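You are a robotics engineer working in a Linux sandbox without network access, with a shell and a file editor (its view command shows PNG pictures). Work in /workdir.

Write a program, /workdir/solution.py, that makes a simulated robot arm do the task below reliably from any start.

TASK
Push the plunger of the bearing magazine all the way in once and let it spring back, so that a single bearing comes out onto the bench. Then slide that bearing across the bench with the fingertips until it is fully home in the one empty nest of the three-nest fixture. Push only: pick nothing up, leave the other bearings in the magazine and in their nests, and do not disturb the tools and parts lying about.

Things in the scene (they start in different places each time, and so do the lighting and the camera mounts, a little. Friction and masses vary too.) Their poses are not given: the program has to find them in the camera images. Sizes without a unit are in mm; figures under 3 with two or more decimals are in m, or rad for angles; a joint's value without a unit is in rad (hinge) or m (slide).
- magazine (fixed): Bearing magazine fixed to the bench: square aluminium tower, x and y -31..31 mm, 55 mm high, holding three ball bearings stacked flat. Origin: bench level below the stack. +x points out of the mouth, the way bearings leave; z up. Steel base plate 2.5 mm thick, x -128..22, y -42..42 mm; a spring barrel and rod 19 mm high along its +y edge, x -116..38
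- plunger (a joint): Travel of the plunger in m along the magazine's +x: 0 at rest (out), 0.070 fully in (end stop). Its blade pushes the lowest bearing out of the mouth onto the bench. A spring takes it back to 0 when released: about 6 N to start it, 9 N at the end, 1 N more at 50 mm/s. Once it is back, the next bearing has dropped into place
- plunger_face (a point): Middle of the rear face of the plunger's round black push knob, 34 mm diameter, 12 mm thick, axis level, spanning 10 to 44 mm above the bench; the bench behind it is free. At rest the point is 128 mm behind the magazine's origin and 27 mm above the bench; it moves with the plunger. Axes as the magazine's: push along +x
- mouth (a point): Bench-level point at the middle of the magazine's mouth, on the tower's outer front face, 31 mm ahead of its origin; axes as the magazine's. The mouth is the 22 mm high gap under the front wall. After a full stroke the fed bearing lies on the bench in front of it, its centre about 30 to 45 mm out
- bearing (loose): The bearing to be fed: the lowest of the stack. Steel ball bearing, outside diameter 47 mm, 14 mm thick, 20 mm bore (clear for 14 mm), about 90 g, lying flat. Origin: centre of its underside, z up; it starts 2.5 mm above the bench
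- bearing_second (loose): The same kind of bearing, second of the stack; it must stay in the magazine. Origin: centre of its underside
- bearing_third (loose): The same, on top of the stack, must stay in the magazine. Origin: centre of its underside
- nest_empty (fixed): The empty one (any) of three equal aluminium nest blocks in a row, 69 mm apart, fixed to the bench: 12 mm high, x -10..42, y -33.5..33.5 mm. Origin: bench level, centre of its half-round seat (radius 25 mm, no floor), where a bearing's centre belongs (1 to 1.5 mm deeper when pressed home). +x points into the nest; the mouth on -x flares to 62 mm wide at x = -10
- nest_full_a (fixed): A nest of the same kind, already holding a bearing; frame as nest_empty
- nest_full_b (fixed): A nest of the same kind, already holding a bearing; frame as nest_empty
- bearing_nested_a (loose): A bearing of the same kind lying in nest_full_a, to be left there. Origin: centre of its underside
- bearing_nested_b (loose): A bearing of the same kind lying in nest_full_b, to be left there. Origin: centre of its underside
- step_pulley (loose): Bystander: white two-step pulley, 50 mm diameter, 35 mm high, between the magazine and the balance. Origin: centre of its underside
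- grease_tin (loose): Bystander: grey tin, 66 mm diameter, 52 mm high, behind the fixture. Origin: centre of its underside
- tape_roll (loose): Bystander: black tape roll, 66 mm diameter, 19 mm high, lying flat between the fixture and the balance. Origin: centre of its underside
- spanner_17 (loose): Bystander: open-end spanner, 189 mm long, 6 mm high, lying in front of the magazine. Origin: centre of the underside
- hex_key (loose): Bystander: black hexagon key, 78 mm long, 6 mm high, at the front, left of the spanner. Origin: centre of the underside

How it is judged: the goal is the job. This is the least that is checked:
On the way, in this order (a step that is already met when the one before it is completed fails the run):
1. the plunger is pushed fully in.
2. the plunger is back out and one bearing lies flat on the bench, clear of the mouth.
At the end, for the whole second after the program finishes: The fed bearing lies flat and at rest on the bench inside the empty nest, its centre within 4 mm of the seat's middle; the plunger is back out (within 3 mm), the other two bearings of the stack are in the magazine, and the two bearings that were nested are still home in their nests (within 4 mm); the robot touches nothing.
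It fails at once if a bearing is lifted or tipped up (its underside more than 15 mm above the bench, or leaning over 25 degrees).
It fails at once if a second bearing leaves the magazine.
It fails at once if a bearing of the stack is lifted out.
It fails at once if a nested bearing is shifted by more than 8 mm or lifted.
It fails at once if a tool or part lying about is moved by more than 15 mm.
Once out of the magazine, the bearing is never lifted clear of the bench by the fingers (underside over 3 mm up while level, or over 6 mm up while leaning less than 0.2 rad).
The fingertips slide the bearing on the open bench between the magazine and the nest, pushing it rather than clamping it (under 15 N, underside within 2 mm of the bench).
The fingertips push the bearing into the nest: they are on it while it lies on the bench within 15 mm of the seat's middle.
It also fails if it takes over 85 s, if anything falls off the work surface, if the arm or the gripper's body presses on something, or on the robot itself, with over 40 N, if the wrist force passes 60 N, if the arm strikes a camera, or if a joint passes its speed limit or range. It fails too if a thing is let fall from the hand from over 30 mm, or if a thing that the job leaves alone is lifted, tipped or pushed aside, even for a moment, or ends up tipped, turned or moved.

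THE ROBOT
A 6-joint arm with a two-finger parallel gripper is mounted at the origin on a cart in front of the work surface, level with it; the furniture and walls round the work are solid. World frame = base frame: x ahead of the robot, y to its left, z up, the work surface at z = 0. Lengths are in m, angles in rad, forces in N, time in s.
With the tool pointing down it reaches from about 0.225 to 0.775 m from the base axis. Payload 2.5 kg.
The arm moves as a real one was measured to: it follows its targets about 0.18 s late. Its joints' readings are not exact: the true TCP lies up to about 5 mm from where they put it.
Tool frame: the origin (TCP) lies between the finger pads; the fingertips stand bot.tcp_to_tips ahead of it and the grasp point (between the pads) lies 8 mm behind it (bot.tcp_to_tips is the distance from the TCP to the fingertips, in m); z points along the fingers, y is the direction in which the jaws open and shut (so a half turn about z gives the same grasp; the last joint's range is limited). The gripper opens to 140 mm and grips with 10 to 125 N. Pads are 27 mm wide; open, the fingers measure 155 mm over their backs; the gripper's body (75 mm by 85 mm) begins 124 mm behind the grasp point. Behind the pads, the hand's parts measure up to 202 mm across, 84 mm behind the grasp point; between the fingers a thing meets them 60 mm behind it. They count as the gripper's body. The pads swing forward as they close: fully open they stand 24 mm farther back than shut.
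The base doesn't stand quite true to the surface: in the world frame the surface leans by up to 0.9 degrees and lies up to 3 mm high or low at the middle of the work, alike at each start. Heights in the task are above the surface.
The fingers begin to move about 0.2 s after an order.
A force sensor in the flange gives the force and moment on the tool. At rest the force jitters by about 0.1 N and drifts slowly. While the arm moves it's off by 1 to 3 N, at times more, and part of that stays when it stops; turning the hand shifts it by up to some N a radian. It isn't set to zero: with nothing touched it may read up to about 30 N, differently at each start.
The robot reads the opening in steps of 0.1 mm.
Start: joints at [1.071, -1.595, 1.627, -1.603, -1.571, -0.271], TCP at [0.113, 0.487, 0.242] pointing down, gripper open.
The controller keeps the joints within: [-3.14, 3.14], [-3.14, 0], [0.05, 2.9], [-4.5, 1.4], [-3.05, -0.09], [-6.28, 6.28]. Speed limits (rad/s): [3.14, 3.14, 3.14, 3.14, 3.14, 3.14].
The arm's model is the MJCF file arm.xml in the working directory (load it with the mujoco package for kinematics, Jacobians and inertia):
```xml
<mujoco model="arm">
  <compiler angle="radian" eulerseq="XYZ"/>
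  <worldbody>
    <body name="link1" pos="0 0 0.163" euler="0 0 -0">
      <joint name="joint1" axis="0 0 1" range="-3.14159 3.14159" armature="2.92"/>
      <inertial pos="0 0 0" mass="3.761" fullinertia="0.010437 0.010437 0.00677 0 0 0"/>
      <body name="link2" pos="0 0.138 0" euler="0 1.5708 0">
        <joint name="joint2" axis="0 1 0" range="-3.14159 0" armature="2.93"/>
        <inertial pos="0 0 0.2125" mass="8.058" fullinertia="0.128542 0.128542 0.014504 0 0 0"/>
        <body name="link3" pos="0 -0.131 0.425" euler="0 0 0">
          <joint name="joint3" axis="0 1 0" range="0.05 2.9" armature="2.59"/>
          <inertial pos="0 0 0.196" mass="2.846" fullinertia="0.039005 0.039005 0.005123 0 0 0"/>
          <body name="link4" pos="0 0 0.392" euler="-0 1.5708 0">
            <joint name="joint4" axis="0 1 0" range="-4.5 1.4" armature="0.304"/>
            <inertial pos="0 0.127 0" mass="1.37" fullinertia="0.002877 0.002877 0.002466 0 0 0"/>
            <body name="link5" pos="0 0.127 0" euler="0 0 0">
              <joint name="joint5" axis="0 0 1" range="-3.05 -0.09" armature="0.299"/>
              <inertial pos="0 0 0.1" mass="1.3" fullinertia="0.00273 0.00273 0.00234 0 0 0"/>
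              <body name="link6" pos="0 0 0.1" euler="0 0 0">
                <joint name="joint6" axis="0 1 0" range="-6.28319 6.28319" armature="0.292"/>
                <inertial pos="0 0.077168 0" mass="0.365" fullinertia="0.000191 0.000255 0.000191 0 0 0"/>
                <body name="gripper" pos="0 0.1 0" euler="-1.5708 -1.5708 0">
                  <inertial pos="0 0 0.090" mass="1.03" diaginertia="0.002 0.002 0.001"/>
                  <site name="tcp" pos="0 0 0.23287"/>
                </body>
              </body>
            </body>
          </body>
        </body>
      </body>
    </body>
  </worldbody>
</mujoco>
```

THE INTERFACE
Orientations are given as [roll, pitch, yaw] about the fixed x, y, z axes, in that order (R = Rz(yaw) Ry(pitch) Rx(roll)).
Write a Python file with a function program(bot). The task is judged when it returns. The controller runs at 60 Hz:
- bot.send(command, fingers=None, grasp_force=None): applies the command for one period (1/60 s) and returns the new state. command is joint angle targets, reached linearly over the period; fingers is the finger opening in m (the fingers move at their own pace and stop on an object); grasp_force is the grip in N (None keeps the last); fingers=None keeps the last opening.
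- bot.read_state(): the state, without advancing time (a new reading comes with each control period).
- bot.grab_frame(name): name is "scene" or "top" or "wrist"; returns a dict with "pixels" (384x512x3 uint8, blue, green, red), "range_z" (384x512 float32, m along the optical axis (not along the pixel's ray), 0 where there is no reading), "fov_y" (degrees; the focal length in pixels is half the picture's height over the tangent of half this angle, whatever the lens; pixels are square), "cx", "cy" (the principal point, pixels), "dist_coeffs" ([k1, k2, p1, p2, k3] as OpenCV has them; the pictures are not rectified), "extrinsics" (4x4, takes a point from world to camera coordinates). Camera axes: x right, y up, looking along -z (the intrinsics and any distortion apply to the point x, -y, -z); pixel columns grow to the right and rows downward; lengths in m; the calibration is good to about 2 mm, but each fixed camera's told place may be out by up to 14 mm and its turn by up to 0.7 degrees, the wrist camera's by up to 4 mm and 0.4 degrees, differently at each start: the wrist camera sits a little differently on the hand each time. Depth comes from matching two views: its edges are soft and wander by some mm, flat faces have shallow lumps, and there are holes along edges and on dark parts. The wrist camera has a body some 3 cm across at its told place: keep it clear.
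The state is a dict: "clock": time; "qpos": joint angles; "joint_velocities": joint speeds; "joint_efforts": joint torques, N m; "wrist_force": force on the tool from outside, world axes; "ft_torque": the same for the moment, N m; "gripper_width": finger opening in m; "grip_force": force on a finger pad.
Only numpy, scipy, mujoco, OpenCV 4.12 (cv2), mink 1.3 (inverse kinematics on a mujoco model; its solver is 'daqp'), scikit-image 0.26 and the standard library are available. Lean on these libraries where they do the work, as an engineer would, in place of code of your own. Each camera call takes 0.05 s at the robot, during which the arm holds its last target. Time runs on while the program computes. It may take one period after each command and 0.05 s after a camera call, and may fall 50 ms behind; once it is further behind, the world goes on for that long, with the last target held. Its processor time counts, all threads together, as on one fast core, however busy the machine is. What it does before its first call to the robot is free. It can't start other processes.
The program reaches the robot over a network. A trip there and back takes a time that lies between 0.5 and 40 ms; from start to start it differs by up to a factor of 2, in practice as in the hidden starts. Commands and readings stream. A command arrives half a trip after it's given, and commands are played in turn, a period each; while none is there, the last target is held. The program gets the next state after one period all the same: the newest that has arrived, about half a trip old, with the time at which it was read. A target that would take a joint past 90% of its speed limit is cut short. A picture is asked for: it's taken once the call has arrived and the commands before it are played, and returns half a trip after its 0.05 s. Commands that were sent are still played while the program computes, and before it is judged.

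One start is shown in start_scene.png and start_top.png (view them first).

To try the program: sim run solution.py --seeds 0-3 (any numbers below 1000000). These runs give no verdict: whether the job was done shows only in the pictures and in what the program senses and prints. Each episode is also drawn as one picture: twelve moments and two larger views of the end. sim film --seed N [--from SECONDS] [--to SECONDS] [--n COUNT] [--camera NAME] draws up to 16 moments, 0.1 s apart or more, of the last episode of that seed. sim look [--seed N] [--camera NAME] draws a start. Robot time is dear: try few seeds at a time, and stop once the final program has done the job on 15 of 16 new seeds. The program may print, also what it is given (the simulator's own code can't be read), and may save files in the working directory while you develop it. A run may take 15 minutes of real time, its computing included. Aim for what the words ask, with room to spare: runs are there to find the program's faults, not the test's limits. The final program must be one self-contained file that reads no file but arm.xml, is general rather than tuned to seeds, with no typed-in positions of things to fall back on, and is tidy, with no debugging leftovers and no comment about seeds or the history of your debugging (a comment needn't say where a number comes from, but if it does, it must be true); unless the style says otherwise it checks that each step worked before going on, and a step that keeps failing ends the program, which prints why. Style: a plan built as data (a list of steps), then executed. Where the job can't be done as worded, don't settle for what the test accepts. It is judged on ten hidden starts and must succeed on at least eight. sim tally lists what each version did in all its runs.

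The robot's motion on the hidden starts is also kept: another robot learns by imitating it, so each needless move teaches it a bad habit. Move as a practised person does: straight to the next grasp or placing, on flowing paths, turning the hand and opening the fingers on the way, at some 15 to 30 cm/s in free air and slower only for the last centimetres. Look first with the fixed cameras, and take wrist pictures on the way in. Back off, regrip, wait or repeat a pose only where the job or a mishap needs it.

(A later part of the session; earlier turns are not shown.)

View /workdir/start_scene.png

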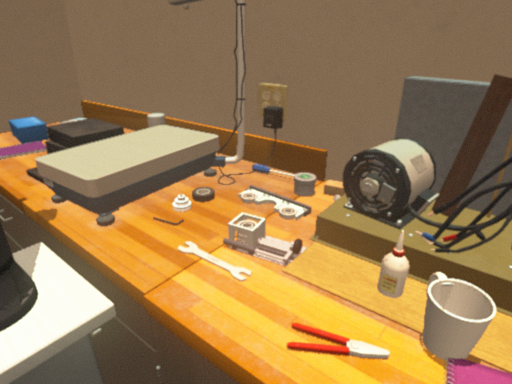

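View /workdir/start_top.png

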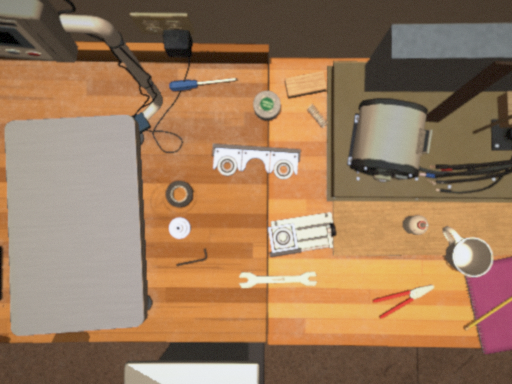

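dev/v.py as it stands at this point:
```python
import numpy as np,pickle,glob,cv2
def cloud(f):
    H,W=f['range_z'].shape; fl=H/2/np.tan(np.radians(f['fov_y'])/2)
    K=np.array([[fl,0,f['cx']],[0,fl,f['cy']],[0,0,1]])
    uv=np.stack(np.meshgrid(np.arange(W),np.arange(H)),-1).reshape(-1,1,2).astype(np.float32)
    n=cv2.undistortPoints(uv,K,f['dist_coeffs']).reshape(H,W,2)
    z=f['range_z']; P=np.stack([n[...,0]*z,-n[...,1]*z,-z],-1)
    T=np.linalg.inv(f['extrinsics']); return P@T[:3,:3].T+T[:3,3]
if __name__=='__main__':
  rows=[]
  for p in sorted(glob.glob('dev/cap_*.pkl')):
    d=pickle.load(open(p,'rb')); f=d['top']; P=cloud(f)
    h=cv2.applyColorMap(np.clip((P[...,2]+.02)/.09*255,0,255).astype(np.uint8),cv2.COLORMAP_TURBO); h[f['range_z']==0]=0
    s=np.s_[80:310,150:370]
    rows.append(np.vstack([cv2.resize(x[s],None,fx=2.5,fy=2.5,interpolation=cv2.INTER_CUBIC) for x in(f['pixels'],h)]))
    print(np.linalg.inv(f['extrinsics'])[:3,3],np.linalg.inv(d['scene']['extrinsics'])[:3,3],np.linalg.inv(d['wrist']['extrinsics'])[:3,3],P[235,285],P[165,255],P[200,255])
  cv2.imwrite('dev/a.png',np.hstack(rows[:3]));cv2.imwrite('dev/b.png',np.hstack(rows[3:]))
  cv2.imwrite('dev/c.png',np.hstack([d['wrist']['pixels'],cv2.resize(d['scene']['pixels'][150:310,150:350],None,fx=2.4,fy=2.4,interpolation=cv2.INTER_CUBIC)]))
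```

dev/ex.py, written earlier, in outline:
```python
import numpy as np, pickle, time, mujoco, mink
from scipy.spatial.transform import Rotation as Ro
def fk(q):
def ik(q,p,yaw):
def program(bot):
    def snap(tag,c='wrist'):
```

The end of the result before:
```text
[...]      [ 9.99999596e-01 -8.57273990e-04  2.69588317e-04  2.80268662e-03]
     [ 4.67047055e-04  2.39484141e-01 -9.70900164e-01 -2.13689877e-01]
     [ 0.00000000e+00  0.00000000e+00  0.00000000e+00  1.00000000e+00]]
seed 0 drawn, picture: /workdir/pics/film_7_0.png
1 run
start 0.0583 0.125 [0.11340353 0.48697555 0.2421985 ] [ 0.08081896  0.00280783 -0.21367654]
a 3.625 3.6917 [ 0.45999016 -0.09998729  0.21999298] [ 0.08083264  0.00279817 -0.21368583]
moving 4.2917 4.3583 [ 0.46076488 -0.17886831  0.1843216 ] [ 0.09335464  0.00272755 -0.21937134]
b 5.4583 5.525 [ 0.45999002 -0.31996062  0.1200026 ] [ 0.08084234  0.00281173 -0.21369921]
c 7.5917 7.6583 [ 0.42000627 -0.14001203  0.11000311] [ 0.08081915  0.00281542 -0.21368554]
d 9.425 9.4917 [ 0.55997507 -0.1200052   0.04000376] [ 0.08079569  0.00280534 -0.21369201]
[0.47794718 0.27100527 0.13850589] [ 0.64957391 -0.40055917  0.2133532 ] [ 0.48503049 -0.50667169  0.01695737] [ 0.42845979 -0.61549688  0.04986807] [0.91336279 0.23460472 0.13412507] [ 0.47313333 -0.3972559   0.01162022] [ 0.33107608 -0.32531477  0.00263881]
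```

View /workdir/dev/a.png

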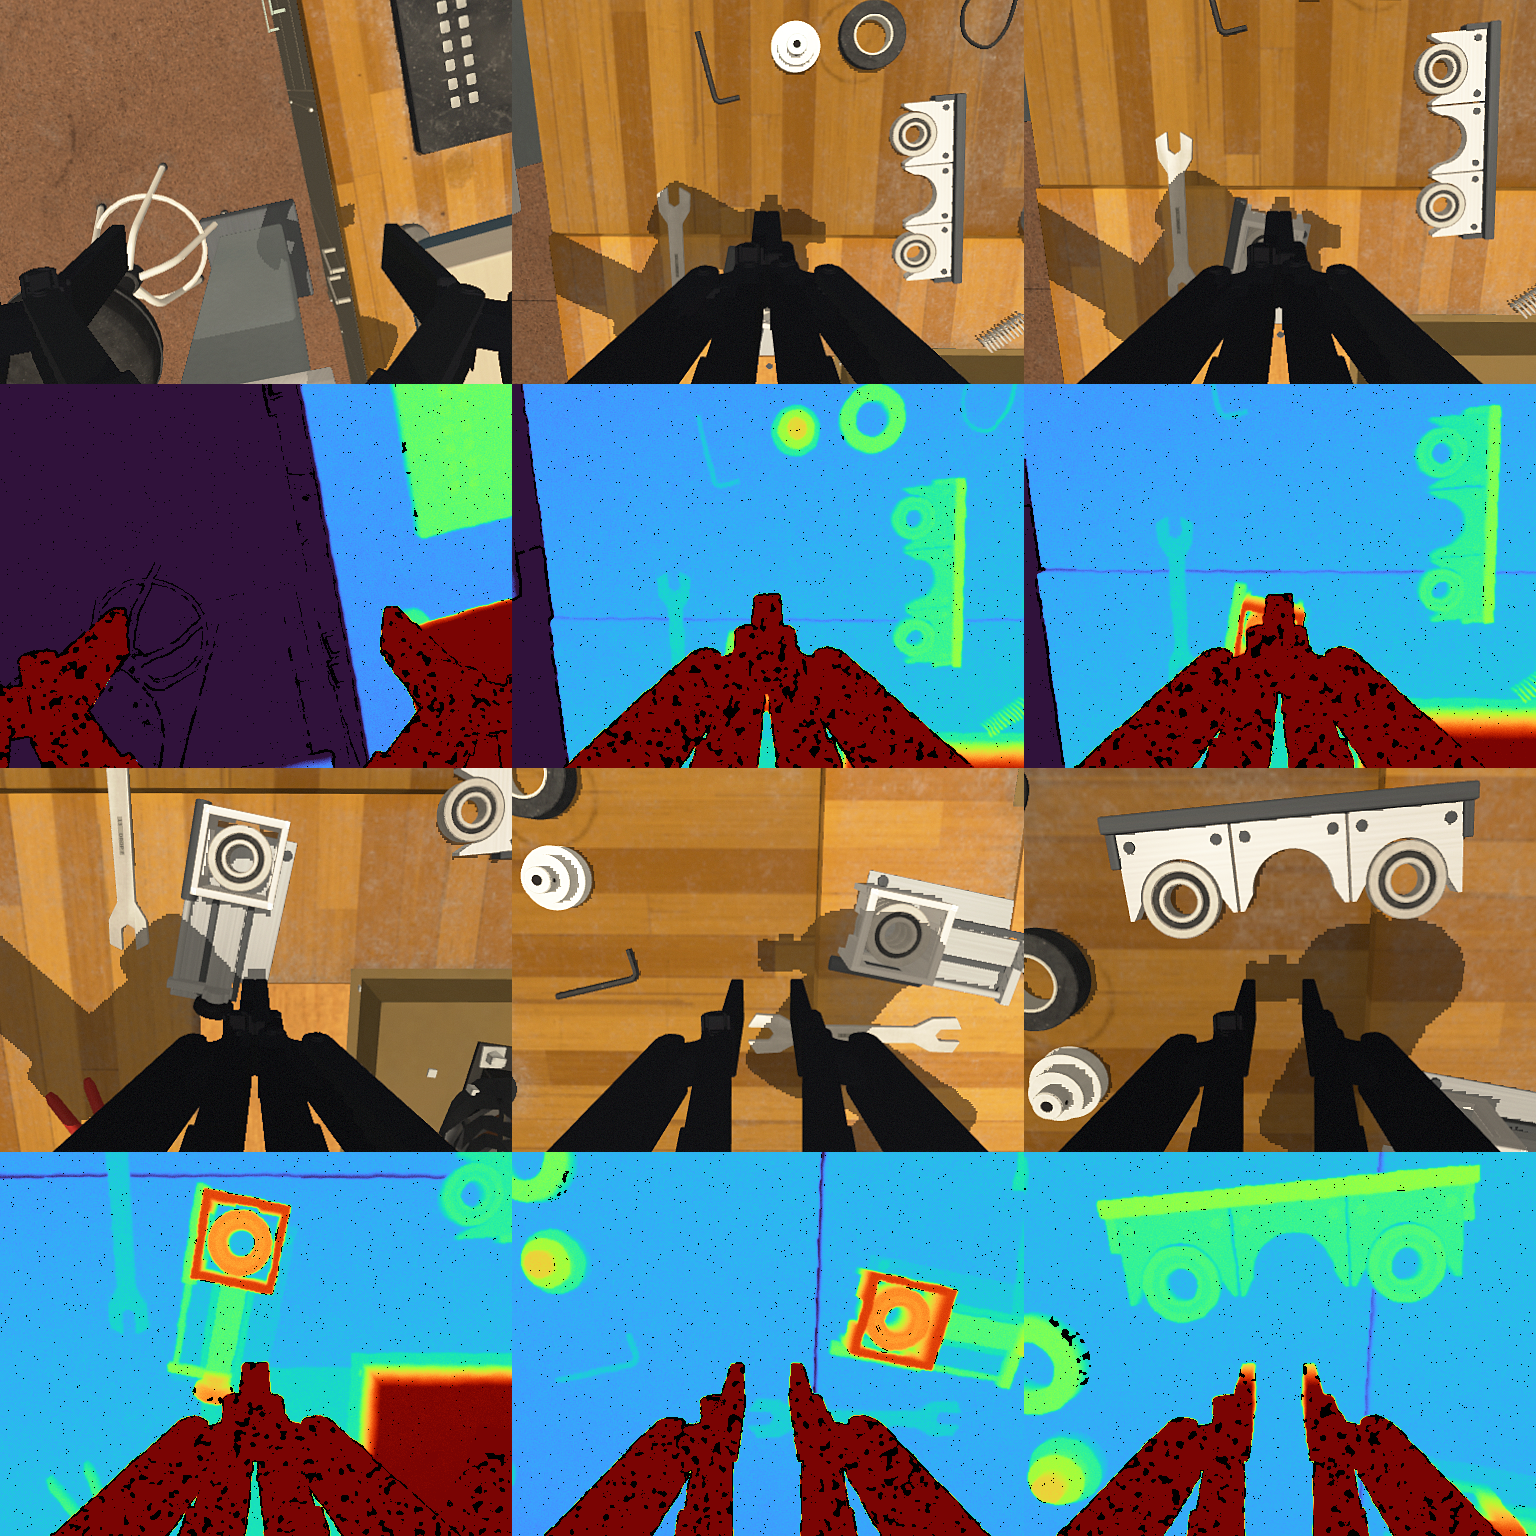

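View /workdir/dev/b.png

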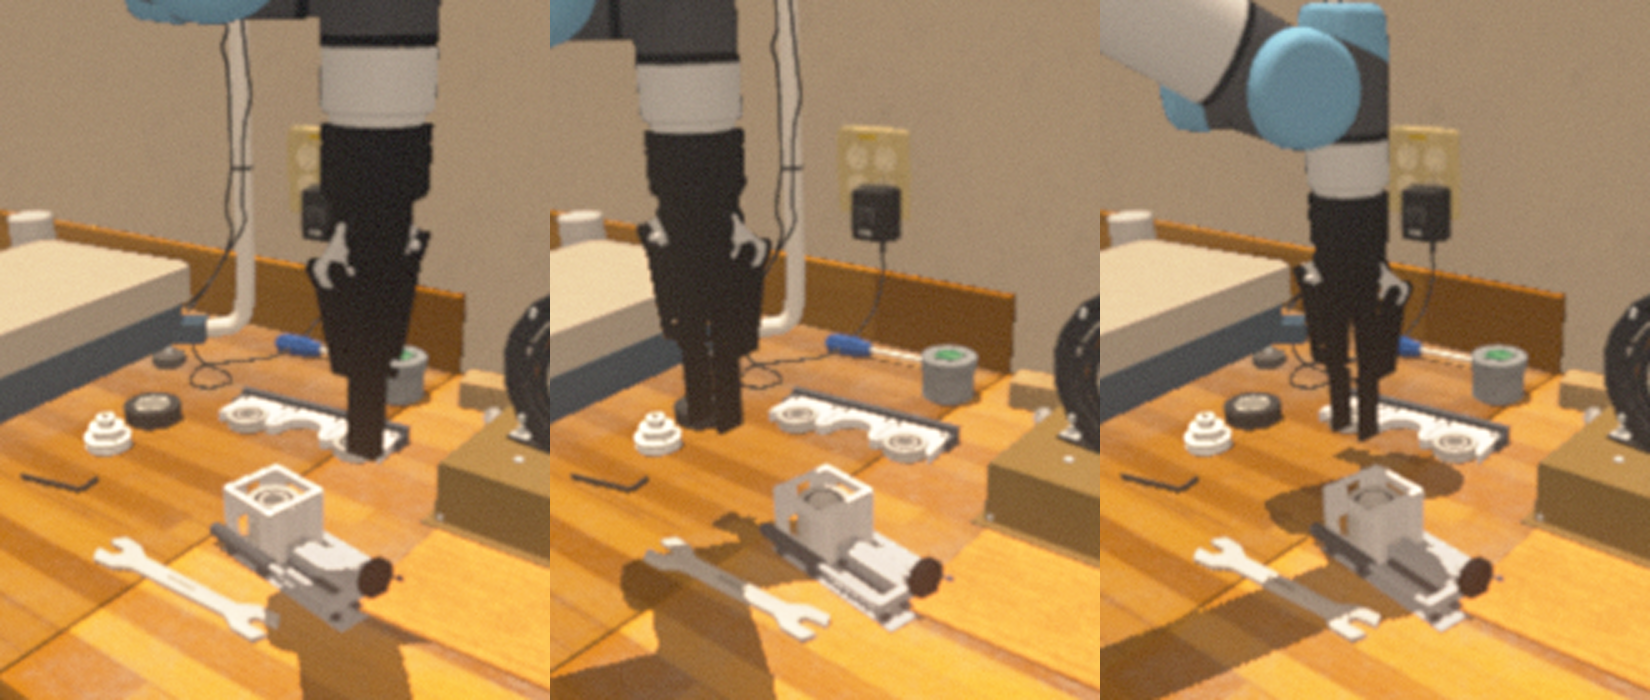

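```bash
cd /workdir; cat > dev/an.py <<'E'
import pickle,glob,cv2,numpy as np,sys
sys.path.insert(0,'dev');from v import cloud
o,l=pickle.load(open(sorted(glob.glob('dev/ex_*pkl'))[-1],'rb'))
ims=[];fin=[]
for e in o:
  if e['tag'] in('sc',):continue
  f=e['f'];P=cloud(f)[f['range_z']>0]
  if e['tag'] in('b','c','d','start'):
    Q=(P-e['T'][:3,3])@e['T'][:3,:3];Q=Q[(Q[:,2]<.02)]
    im=np.zeros((450,800,3),np.uint8)
    for k in range(-14,3): cv2.line(im,(0,int((k*.01+.13)*3000)),(800,int((k*.01+.13)*3000)),(60,60,60) if k else (0,0,200))
    for k in range(-10,11): cv2.line(im,(int((k*.01+.1)*3000),0),(int((k*.01+.1)*3000),450),(60,60,60) if k else (0,0,200))
    for k in range(-3,4): cv2.line(im,(int((k*.01+.233)*3000),0),(int((k*.01+.233)*3000),450),(60,60,60) if k else (0,0,200))
    for a in(Q[:,1]+.1,Q[:,0]+.233):
      u=(a*3000).astype(int);v=((Q[:,2]+.13)*3000).astype(int);k=(u>=0)&(u<800)&(v>=0)&(v<450);im[v[k],u[k]]=255
    fin.append(im);print(e['s']['gripper_width'])
  if e['tag']=='start':continue
  B=P[(abs(P[:,2])<.025)&(P[:,0]>.3)&(P[:,0]<.7)&(P[:,1]>-.3)&(P[:,1]<.05)];A=np.c_[B[:,0]-.5,B[:,1]+.15,np.ones(len(B))];k=np.ones(len(B),bool)
  for t in(.008,.005,.003,.002,.002,.002): c=np.linalg.lstsq(A[k],B[k,2],rcond=None)[0];k=abs(A@c-B[:,2])<t
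  print(e['tag'],c,np.std((A@c-B[:,2])[k]))
  h=P[:,2]-np.c_[P[:,0]-.5,P[:,1]+.15,np.ones(len(P))]@c;k=np.argsort(h);k=k[h[k]<.065]
  im=np.zeros((700,600,3),np.uint8);col=cv2.applyColorMap(np.clip((h[k]+.004)/.03*255,0,255).astype(np.uint8)[:,None],cv2.COLORMAP_TURBO)[:,0]
  v=((.7-P[k,0])*2000).astype(int);u=((0-P[k,1])*1500*4/3-80).astype(int)
  for du in(0,1):
   for dv in(0,1):
    g=(u>=0)&(u<599)&(v>=0)&(v<699);im[v[g]+dv,u[g]+du]=col[g]
  im[::100]=128;im[:,20::100]=128
  ims.append(im)
cv2.imwrite('dev/a.png',np.vstack([np.hstack(ims[:3]),np.hstack(ims[3:])]))
cv2.imwrite('dev/b.png',np.vstack([np.hstack(fin[:2]),np.hstack(fin[2:])]))
np.set_printoptions(precision=4,suppress=True,linewidth=200);print(l[200:320:4])
E
python dev/an.py
```

View /workdir/dev/a.png

View /workdir/dev/b.png

```text
top [ 0.00075318 -0.00310685  0.00294553] 0.001119424825999115
0.13999999999999999
a [ 0.00536436 -0.01124333  0.00162154] 0.0008018099819300075
moving [ 0.00447222 -0.01237783  0.00103289] 0.0007839000791099553
0.0
b [ 0.0029651  -0.01532931 -0.00042412] 0.0007693598675991485
0.027999999999999997
c [ 0.00856584 -0.00437247  0.00158588] 0.0007336690713118354
0.027999999999999997
d [ 0.01017516 -0.0029452   0.0012428 ] 0.0006869034092571389
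[[  3.475    0.46    -0.1      0.22     0.4599  -0.0998   0.22     1.7569  10.3881 -15.6876   0.    ]
 [  3.5417   0.46    -0.1      0.22     0.4599  -0.0999   0.22     1.6135  10.5586 -15.8948   0.    ]
 [  3.6083   0.46    -0.1      0.22     0.46    -0.1      0.22     1.4135  10.5996 -16.1353   0.    ]
 [  3.7417   0.46    -0.1011   0.2195   0.46    -0.1      0.22     1.4297  10.409  -15.9873   0.    ]
 [  3.8083   0.46    -0.1058   0.2173   0.46    -0.1001   0.22     1.62    10.5175 -16.3098   0.    ]
 [  3.875    0.46    -0.1138   0.2137   0.46    -0.1012   0.2195   2.2146  11.0013 -15.7322   0.    ]
 [  3.9417   0.46    -0.1247   0.2088   0.4601  -0.1045   0.2181   1.9524  11.4968 -16.0918   0.    ]
 [  4.0083   0.46    -0.1379   0.2028   0.4602  -0.1104   0.2154   2.773   11.7685 -15.7635   0.    ]
 [  4.075    0.46    -0.153    0.1959   0.4603  -0.1189   0.2115   2.8529  10.7181 -15.0426   0.    ]
 [  4.1417   0.46    -0.1696   0.1884   0.4604  -0.13     0.2065   2.2591  10.7196 -15.6405   0.    ]
 [  4.2083   0.46    -0.1872   0.1803   0.4605  -0.1433   0.2005   3.6706  10.742  -15.6129   0.    ]
 [  4.275    0.46    -0.2054   0.1721   0.4606  -0.1583   0.1937   2.6578  10.9848 -15.0555   0.    ]
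 [  4.4083   0.46    -0.2237   0.1638   0.4606  -0.1901   0.179    1.9527   9.3491 -16.8746   0.    ]
 [  4.475    0.46    -0.2417   0.1556   0.4604  -0.2018   0.1737   2.6828  11.7903 -16.0764   0.    ]
 [  4.5417   0.46    -0.2588   0.1478   0.4606  -0.2149   0.1679   2.8865  12.0566 -15.8608   0.    ]
 [  4.6083   0.46    -0.2748   0.1406   0.4606  -0.23     0.1611   2.0059  11.2351 -15.6972   0.    ]
 [  4.675    0.46    -0.289    0.1341   0.4607  -0.246    0.1538   2.6333   9.9445 -15.6137   0.    ]
 [  4.7417   0.46    -0.3011   0.1286   0.4606  -0.2618   0.1466   2.7546   9.1124 -16.077    0.    ]
 [  4.8083   0.46    -0.3105   0.1243   0.4605  -0.2766   0.1398   2.491    9.0821 -15.9618   0.    ]
 [  4.875    0.46    -0.317    0.1214   0.4604  -0.2898   0.1338   2.6016   9.6408 -16.3713   0.    ]
 [  4.9417   0.46    -0.3199   0.1201   0.4603  -0.3008   0.1287   2.4104   9.7228 -15.9797   0.    ]
 [  5.0083   0.46    -0.32     0.12     0.4601  -0.3091   0.1249   2.9065   9.1266 -16.4034   0.    ]
 [  5.075    0.46    -0.32     0.12     0.46    -0.3144   0.1224   2.4575   8.6176 -16.2652   0.    ]
 [  5.1417   0.46    -0.32     0.12     0.46    -0.3173   0.1211   2.1177   9.2377 -17.0036   0.    ]
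 [  5.2083   0.46    -0.32     0.12     0.46    -0.3187   0.1205   2.0654   9.5441 -15.6456   0.    ]
 [  5.275    0.46    -0.32     0.12     0.46    -0.3194   0.1202   2.3837   9.7913 -15.6579   0.    ]
 [  5.3417   0.46    -0.32     0.12     0.46    -0.3197   0.1201   2.5468  10.3382 -15.934    0.    ]
 [  5.4083   0.46    -0.32     0.12     0.46    -0.3199   0.12     2.5508  10.5602 -15.8008   0.    ]
 [  5.6083   0.46    -0.3199   0.12     0.46    -0.32     0.12     2.685   10.3257 -15.7041   0.    ]
 [  5.675    0.4596  -0.3184   0.1199   0.46    -0.32     0.12     2.8416  10.1637 -15.7526   0.    ]]
```

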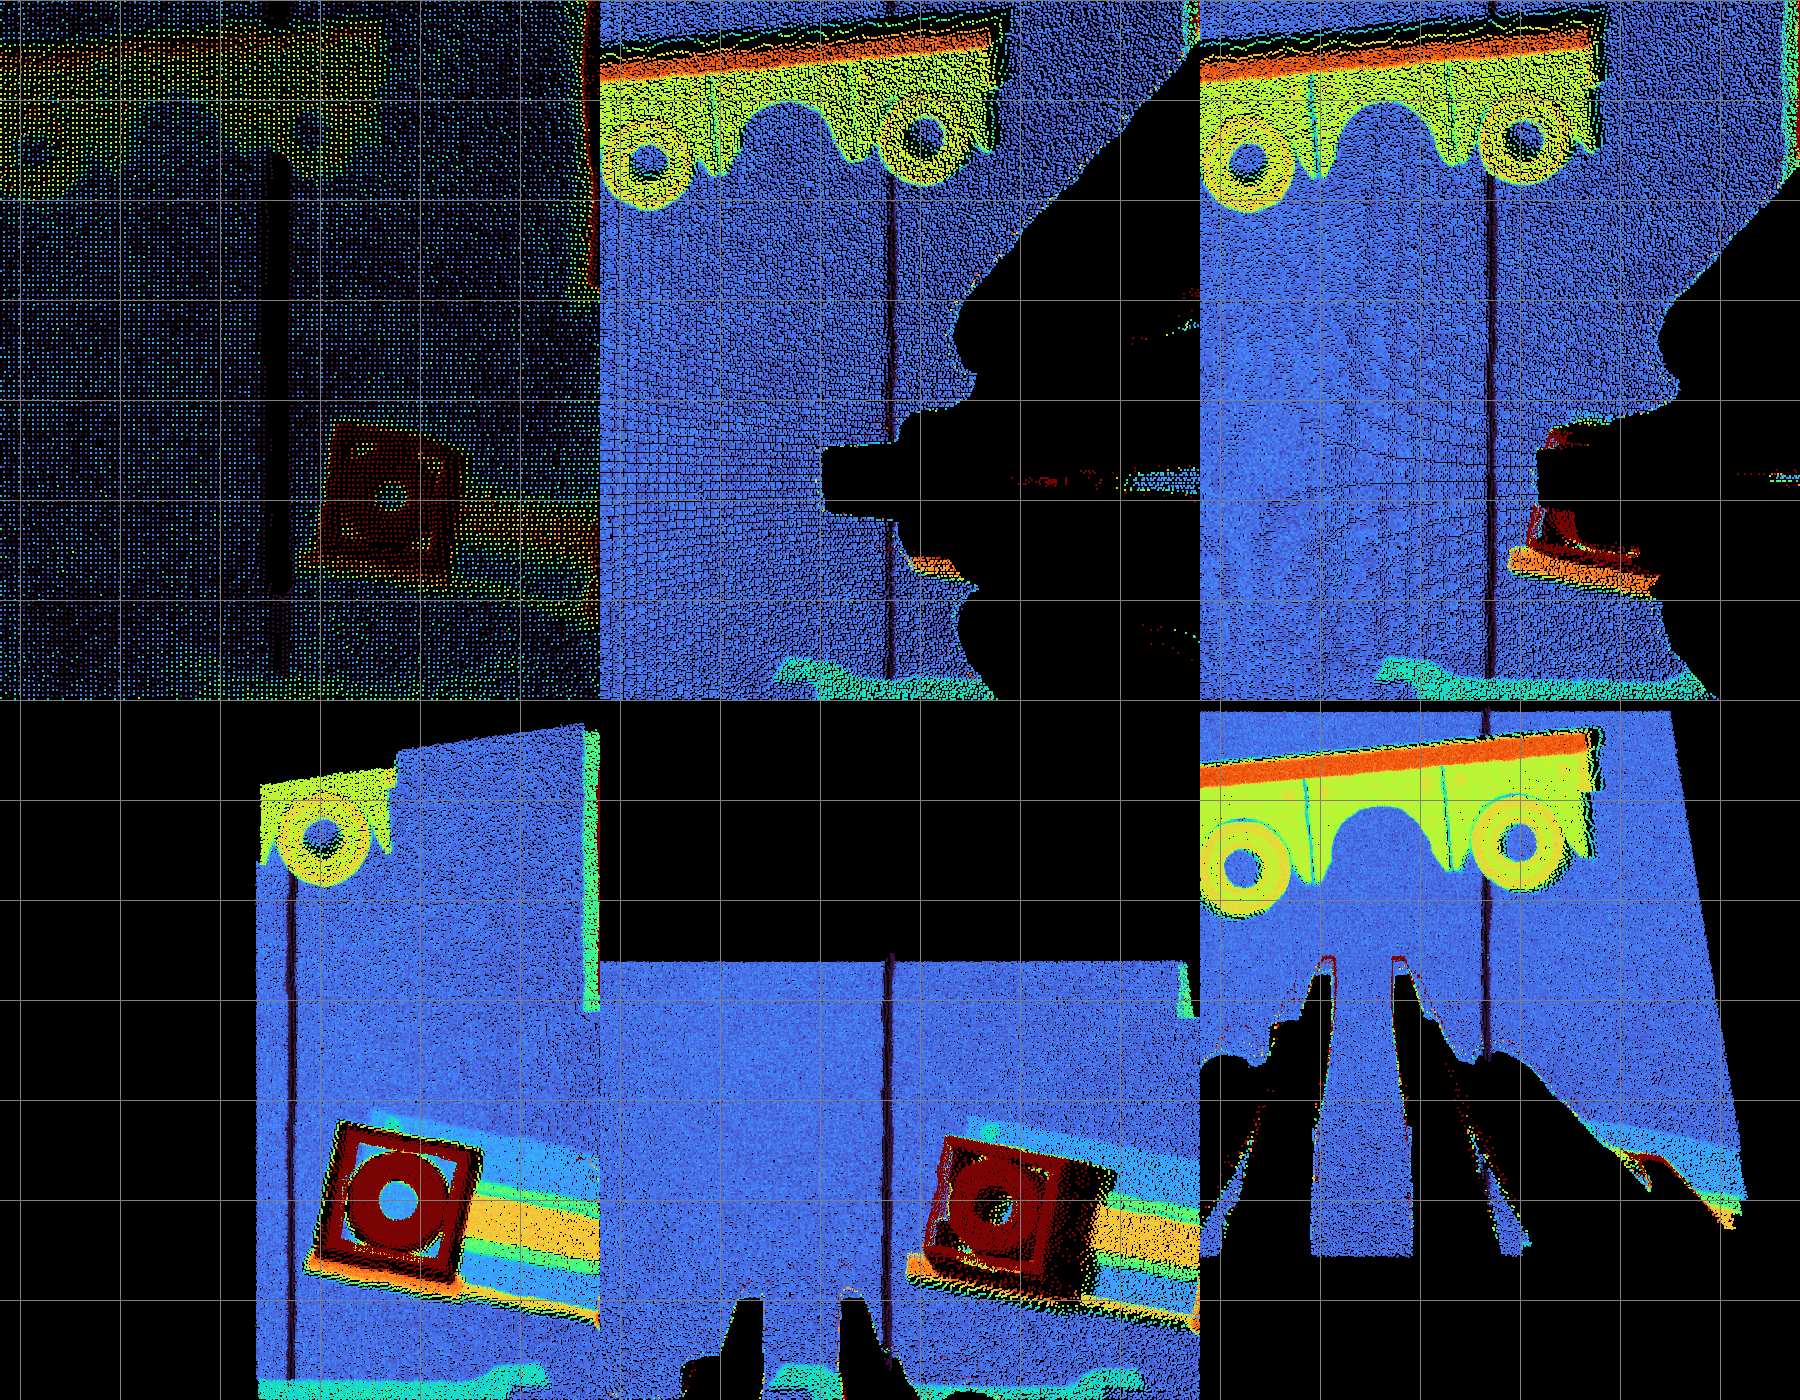

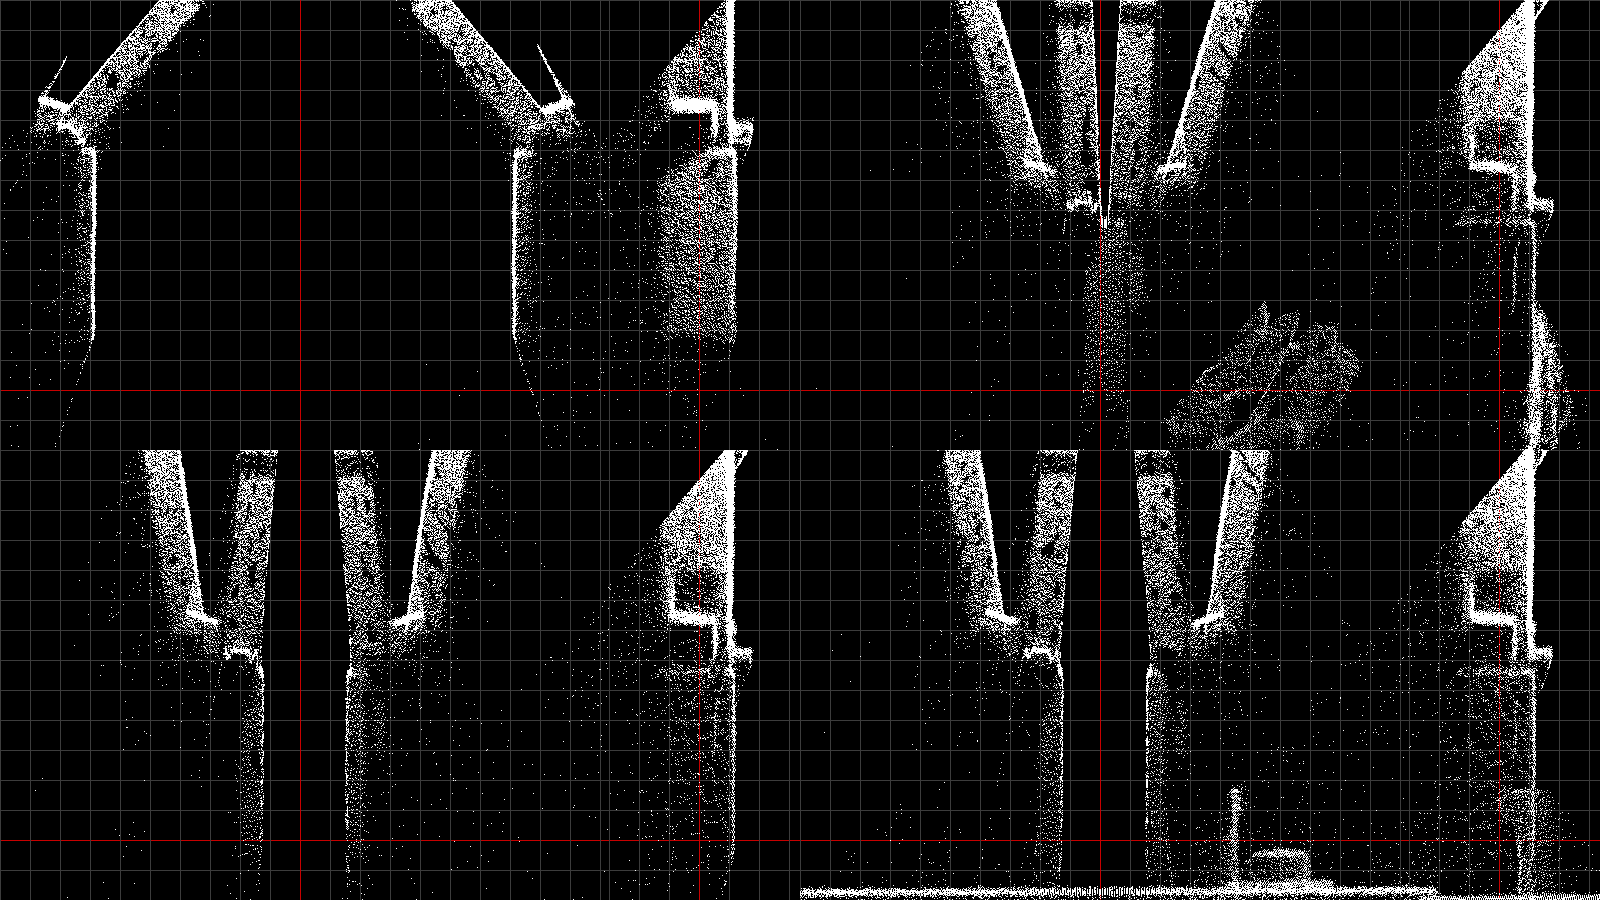

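```bash
cd /workdir; cat > dev/an2.py <<'E'
import pickle,glob,cv2,numpy as np,sys
sys.path.insert(0,'dev');from v import cloud;from ex import fk
def proj(f,P):
    Q=P@f['extrinsics'][:3,:3].T+f['extrinsics'][:3,3];fl=192/np.tan(np.radians(f['fov_y'])/2)
    return cv2.projectPoints(Q*[1,-1,-1],np.zeros(3),np.zeros(3),np.array([[fl,0,f['cx']],[0,fl,f['cy']],[0,0,1]]),f['dist_coeffs'])[0][:,0]
def tile(f,T,w,zt,x0):
    im=cv2.resize((255*(f['pixels'][195:275,x0:x0+60]/255)**.5).astype(np.uint8),None,fx=5,fy=5,interpolation=cv2.INTER_NEAREST)
    for s in(-1,1):
      P=np.array([[x,s*(w/2+y),z] for x in(.0135,-.0135) for y in(0,.0075) for z in(zt,zt-.065)])
      for u in proj(f,P@T[:3,:3].T+T[:3,3]): cv2.circle(im,tuple(((u-[x0,195]+.5)*5).astype(int)),2,(0,0,255),-1)
    return im
r=[]
for p in sorted(glob.glob('dev/cap_*.pkl')):
    d=pickle.load(open(p,'rb'));T=fk(d['state']['qpos'])
    r.append(np.vstack([tile(d['wrist'],T,.14,-.013,x0) for x0 in(85,365)]))
o,l=pickle.load(open(sorted(glob.glob('dev/ex_*pkl'))[-1],'rb'))
r2=[tile(e['f'],e['T'],e['s']['gripper_width'],.011,x0) for e in o if e['tag'] in('b','c','d') for x0 in (200,255)]
cv2.imwrite('dev/a.png',np.vstack([np.hstack(r),np.hstack(r2)]))
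E
python dev/an2.py
```

View /workdir/dev/a.png

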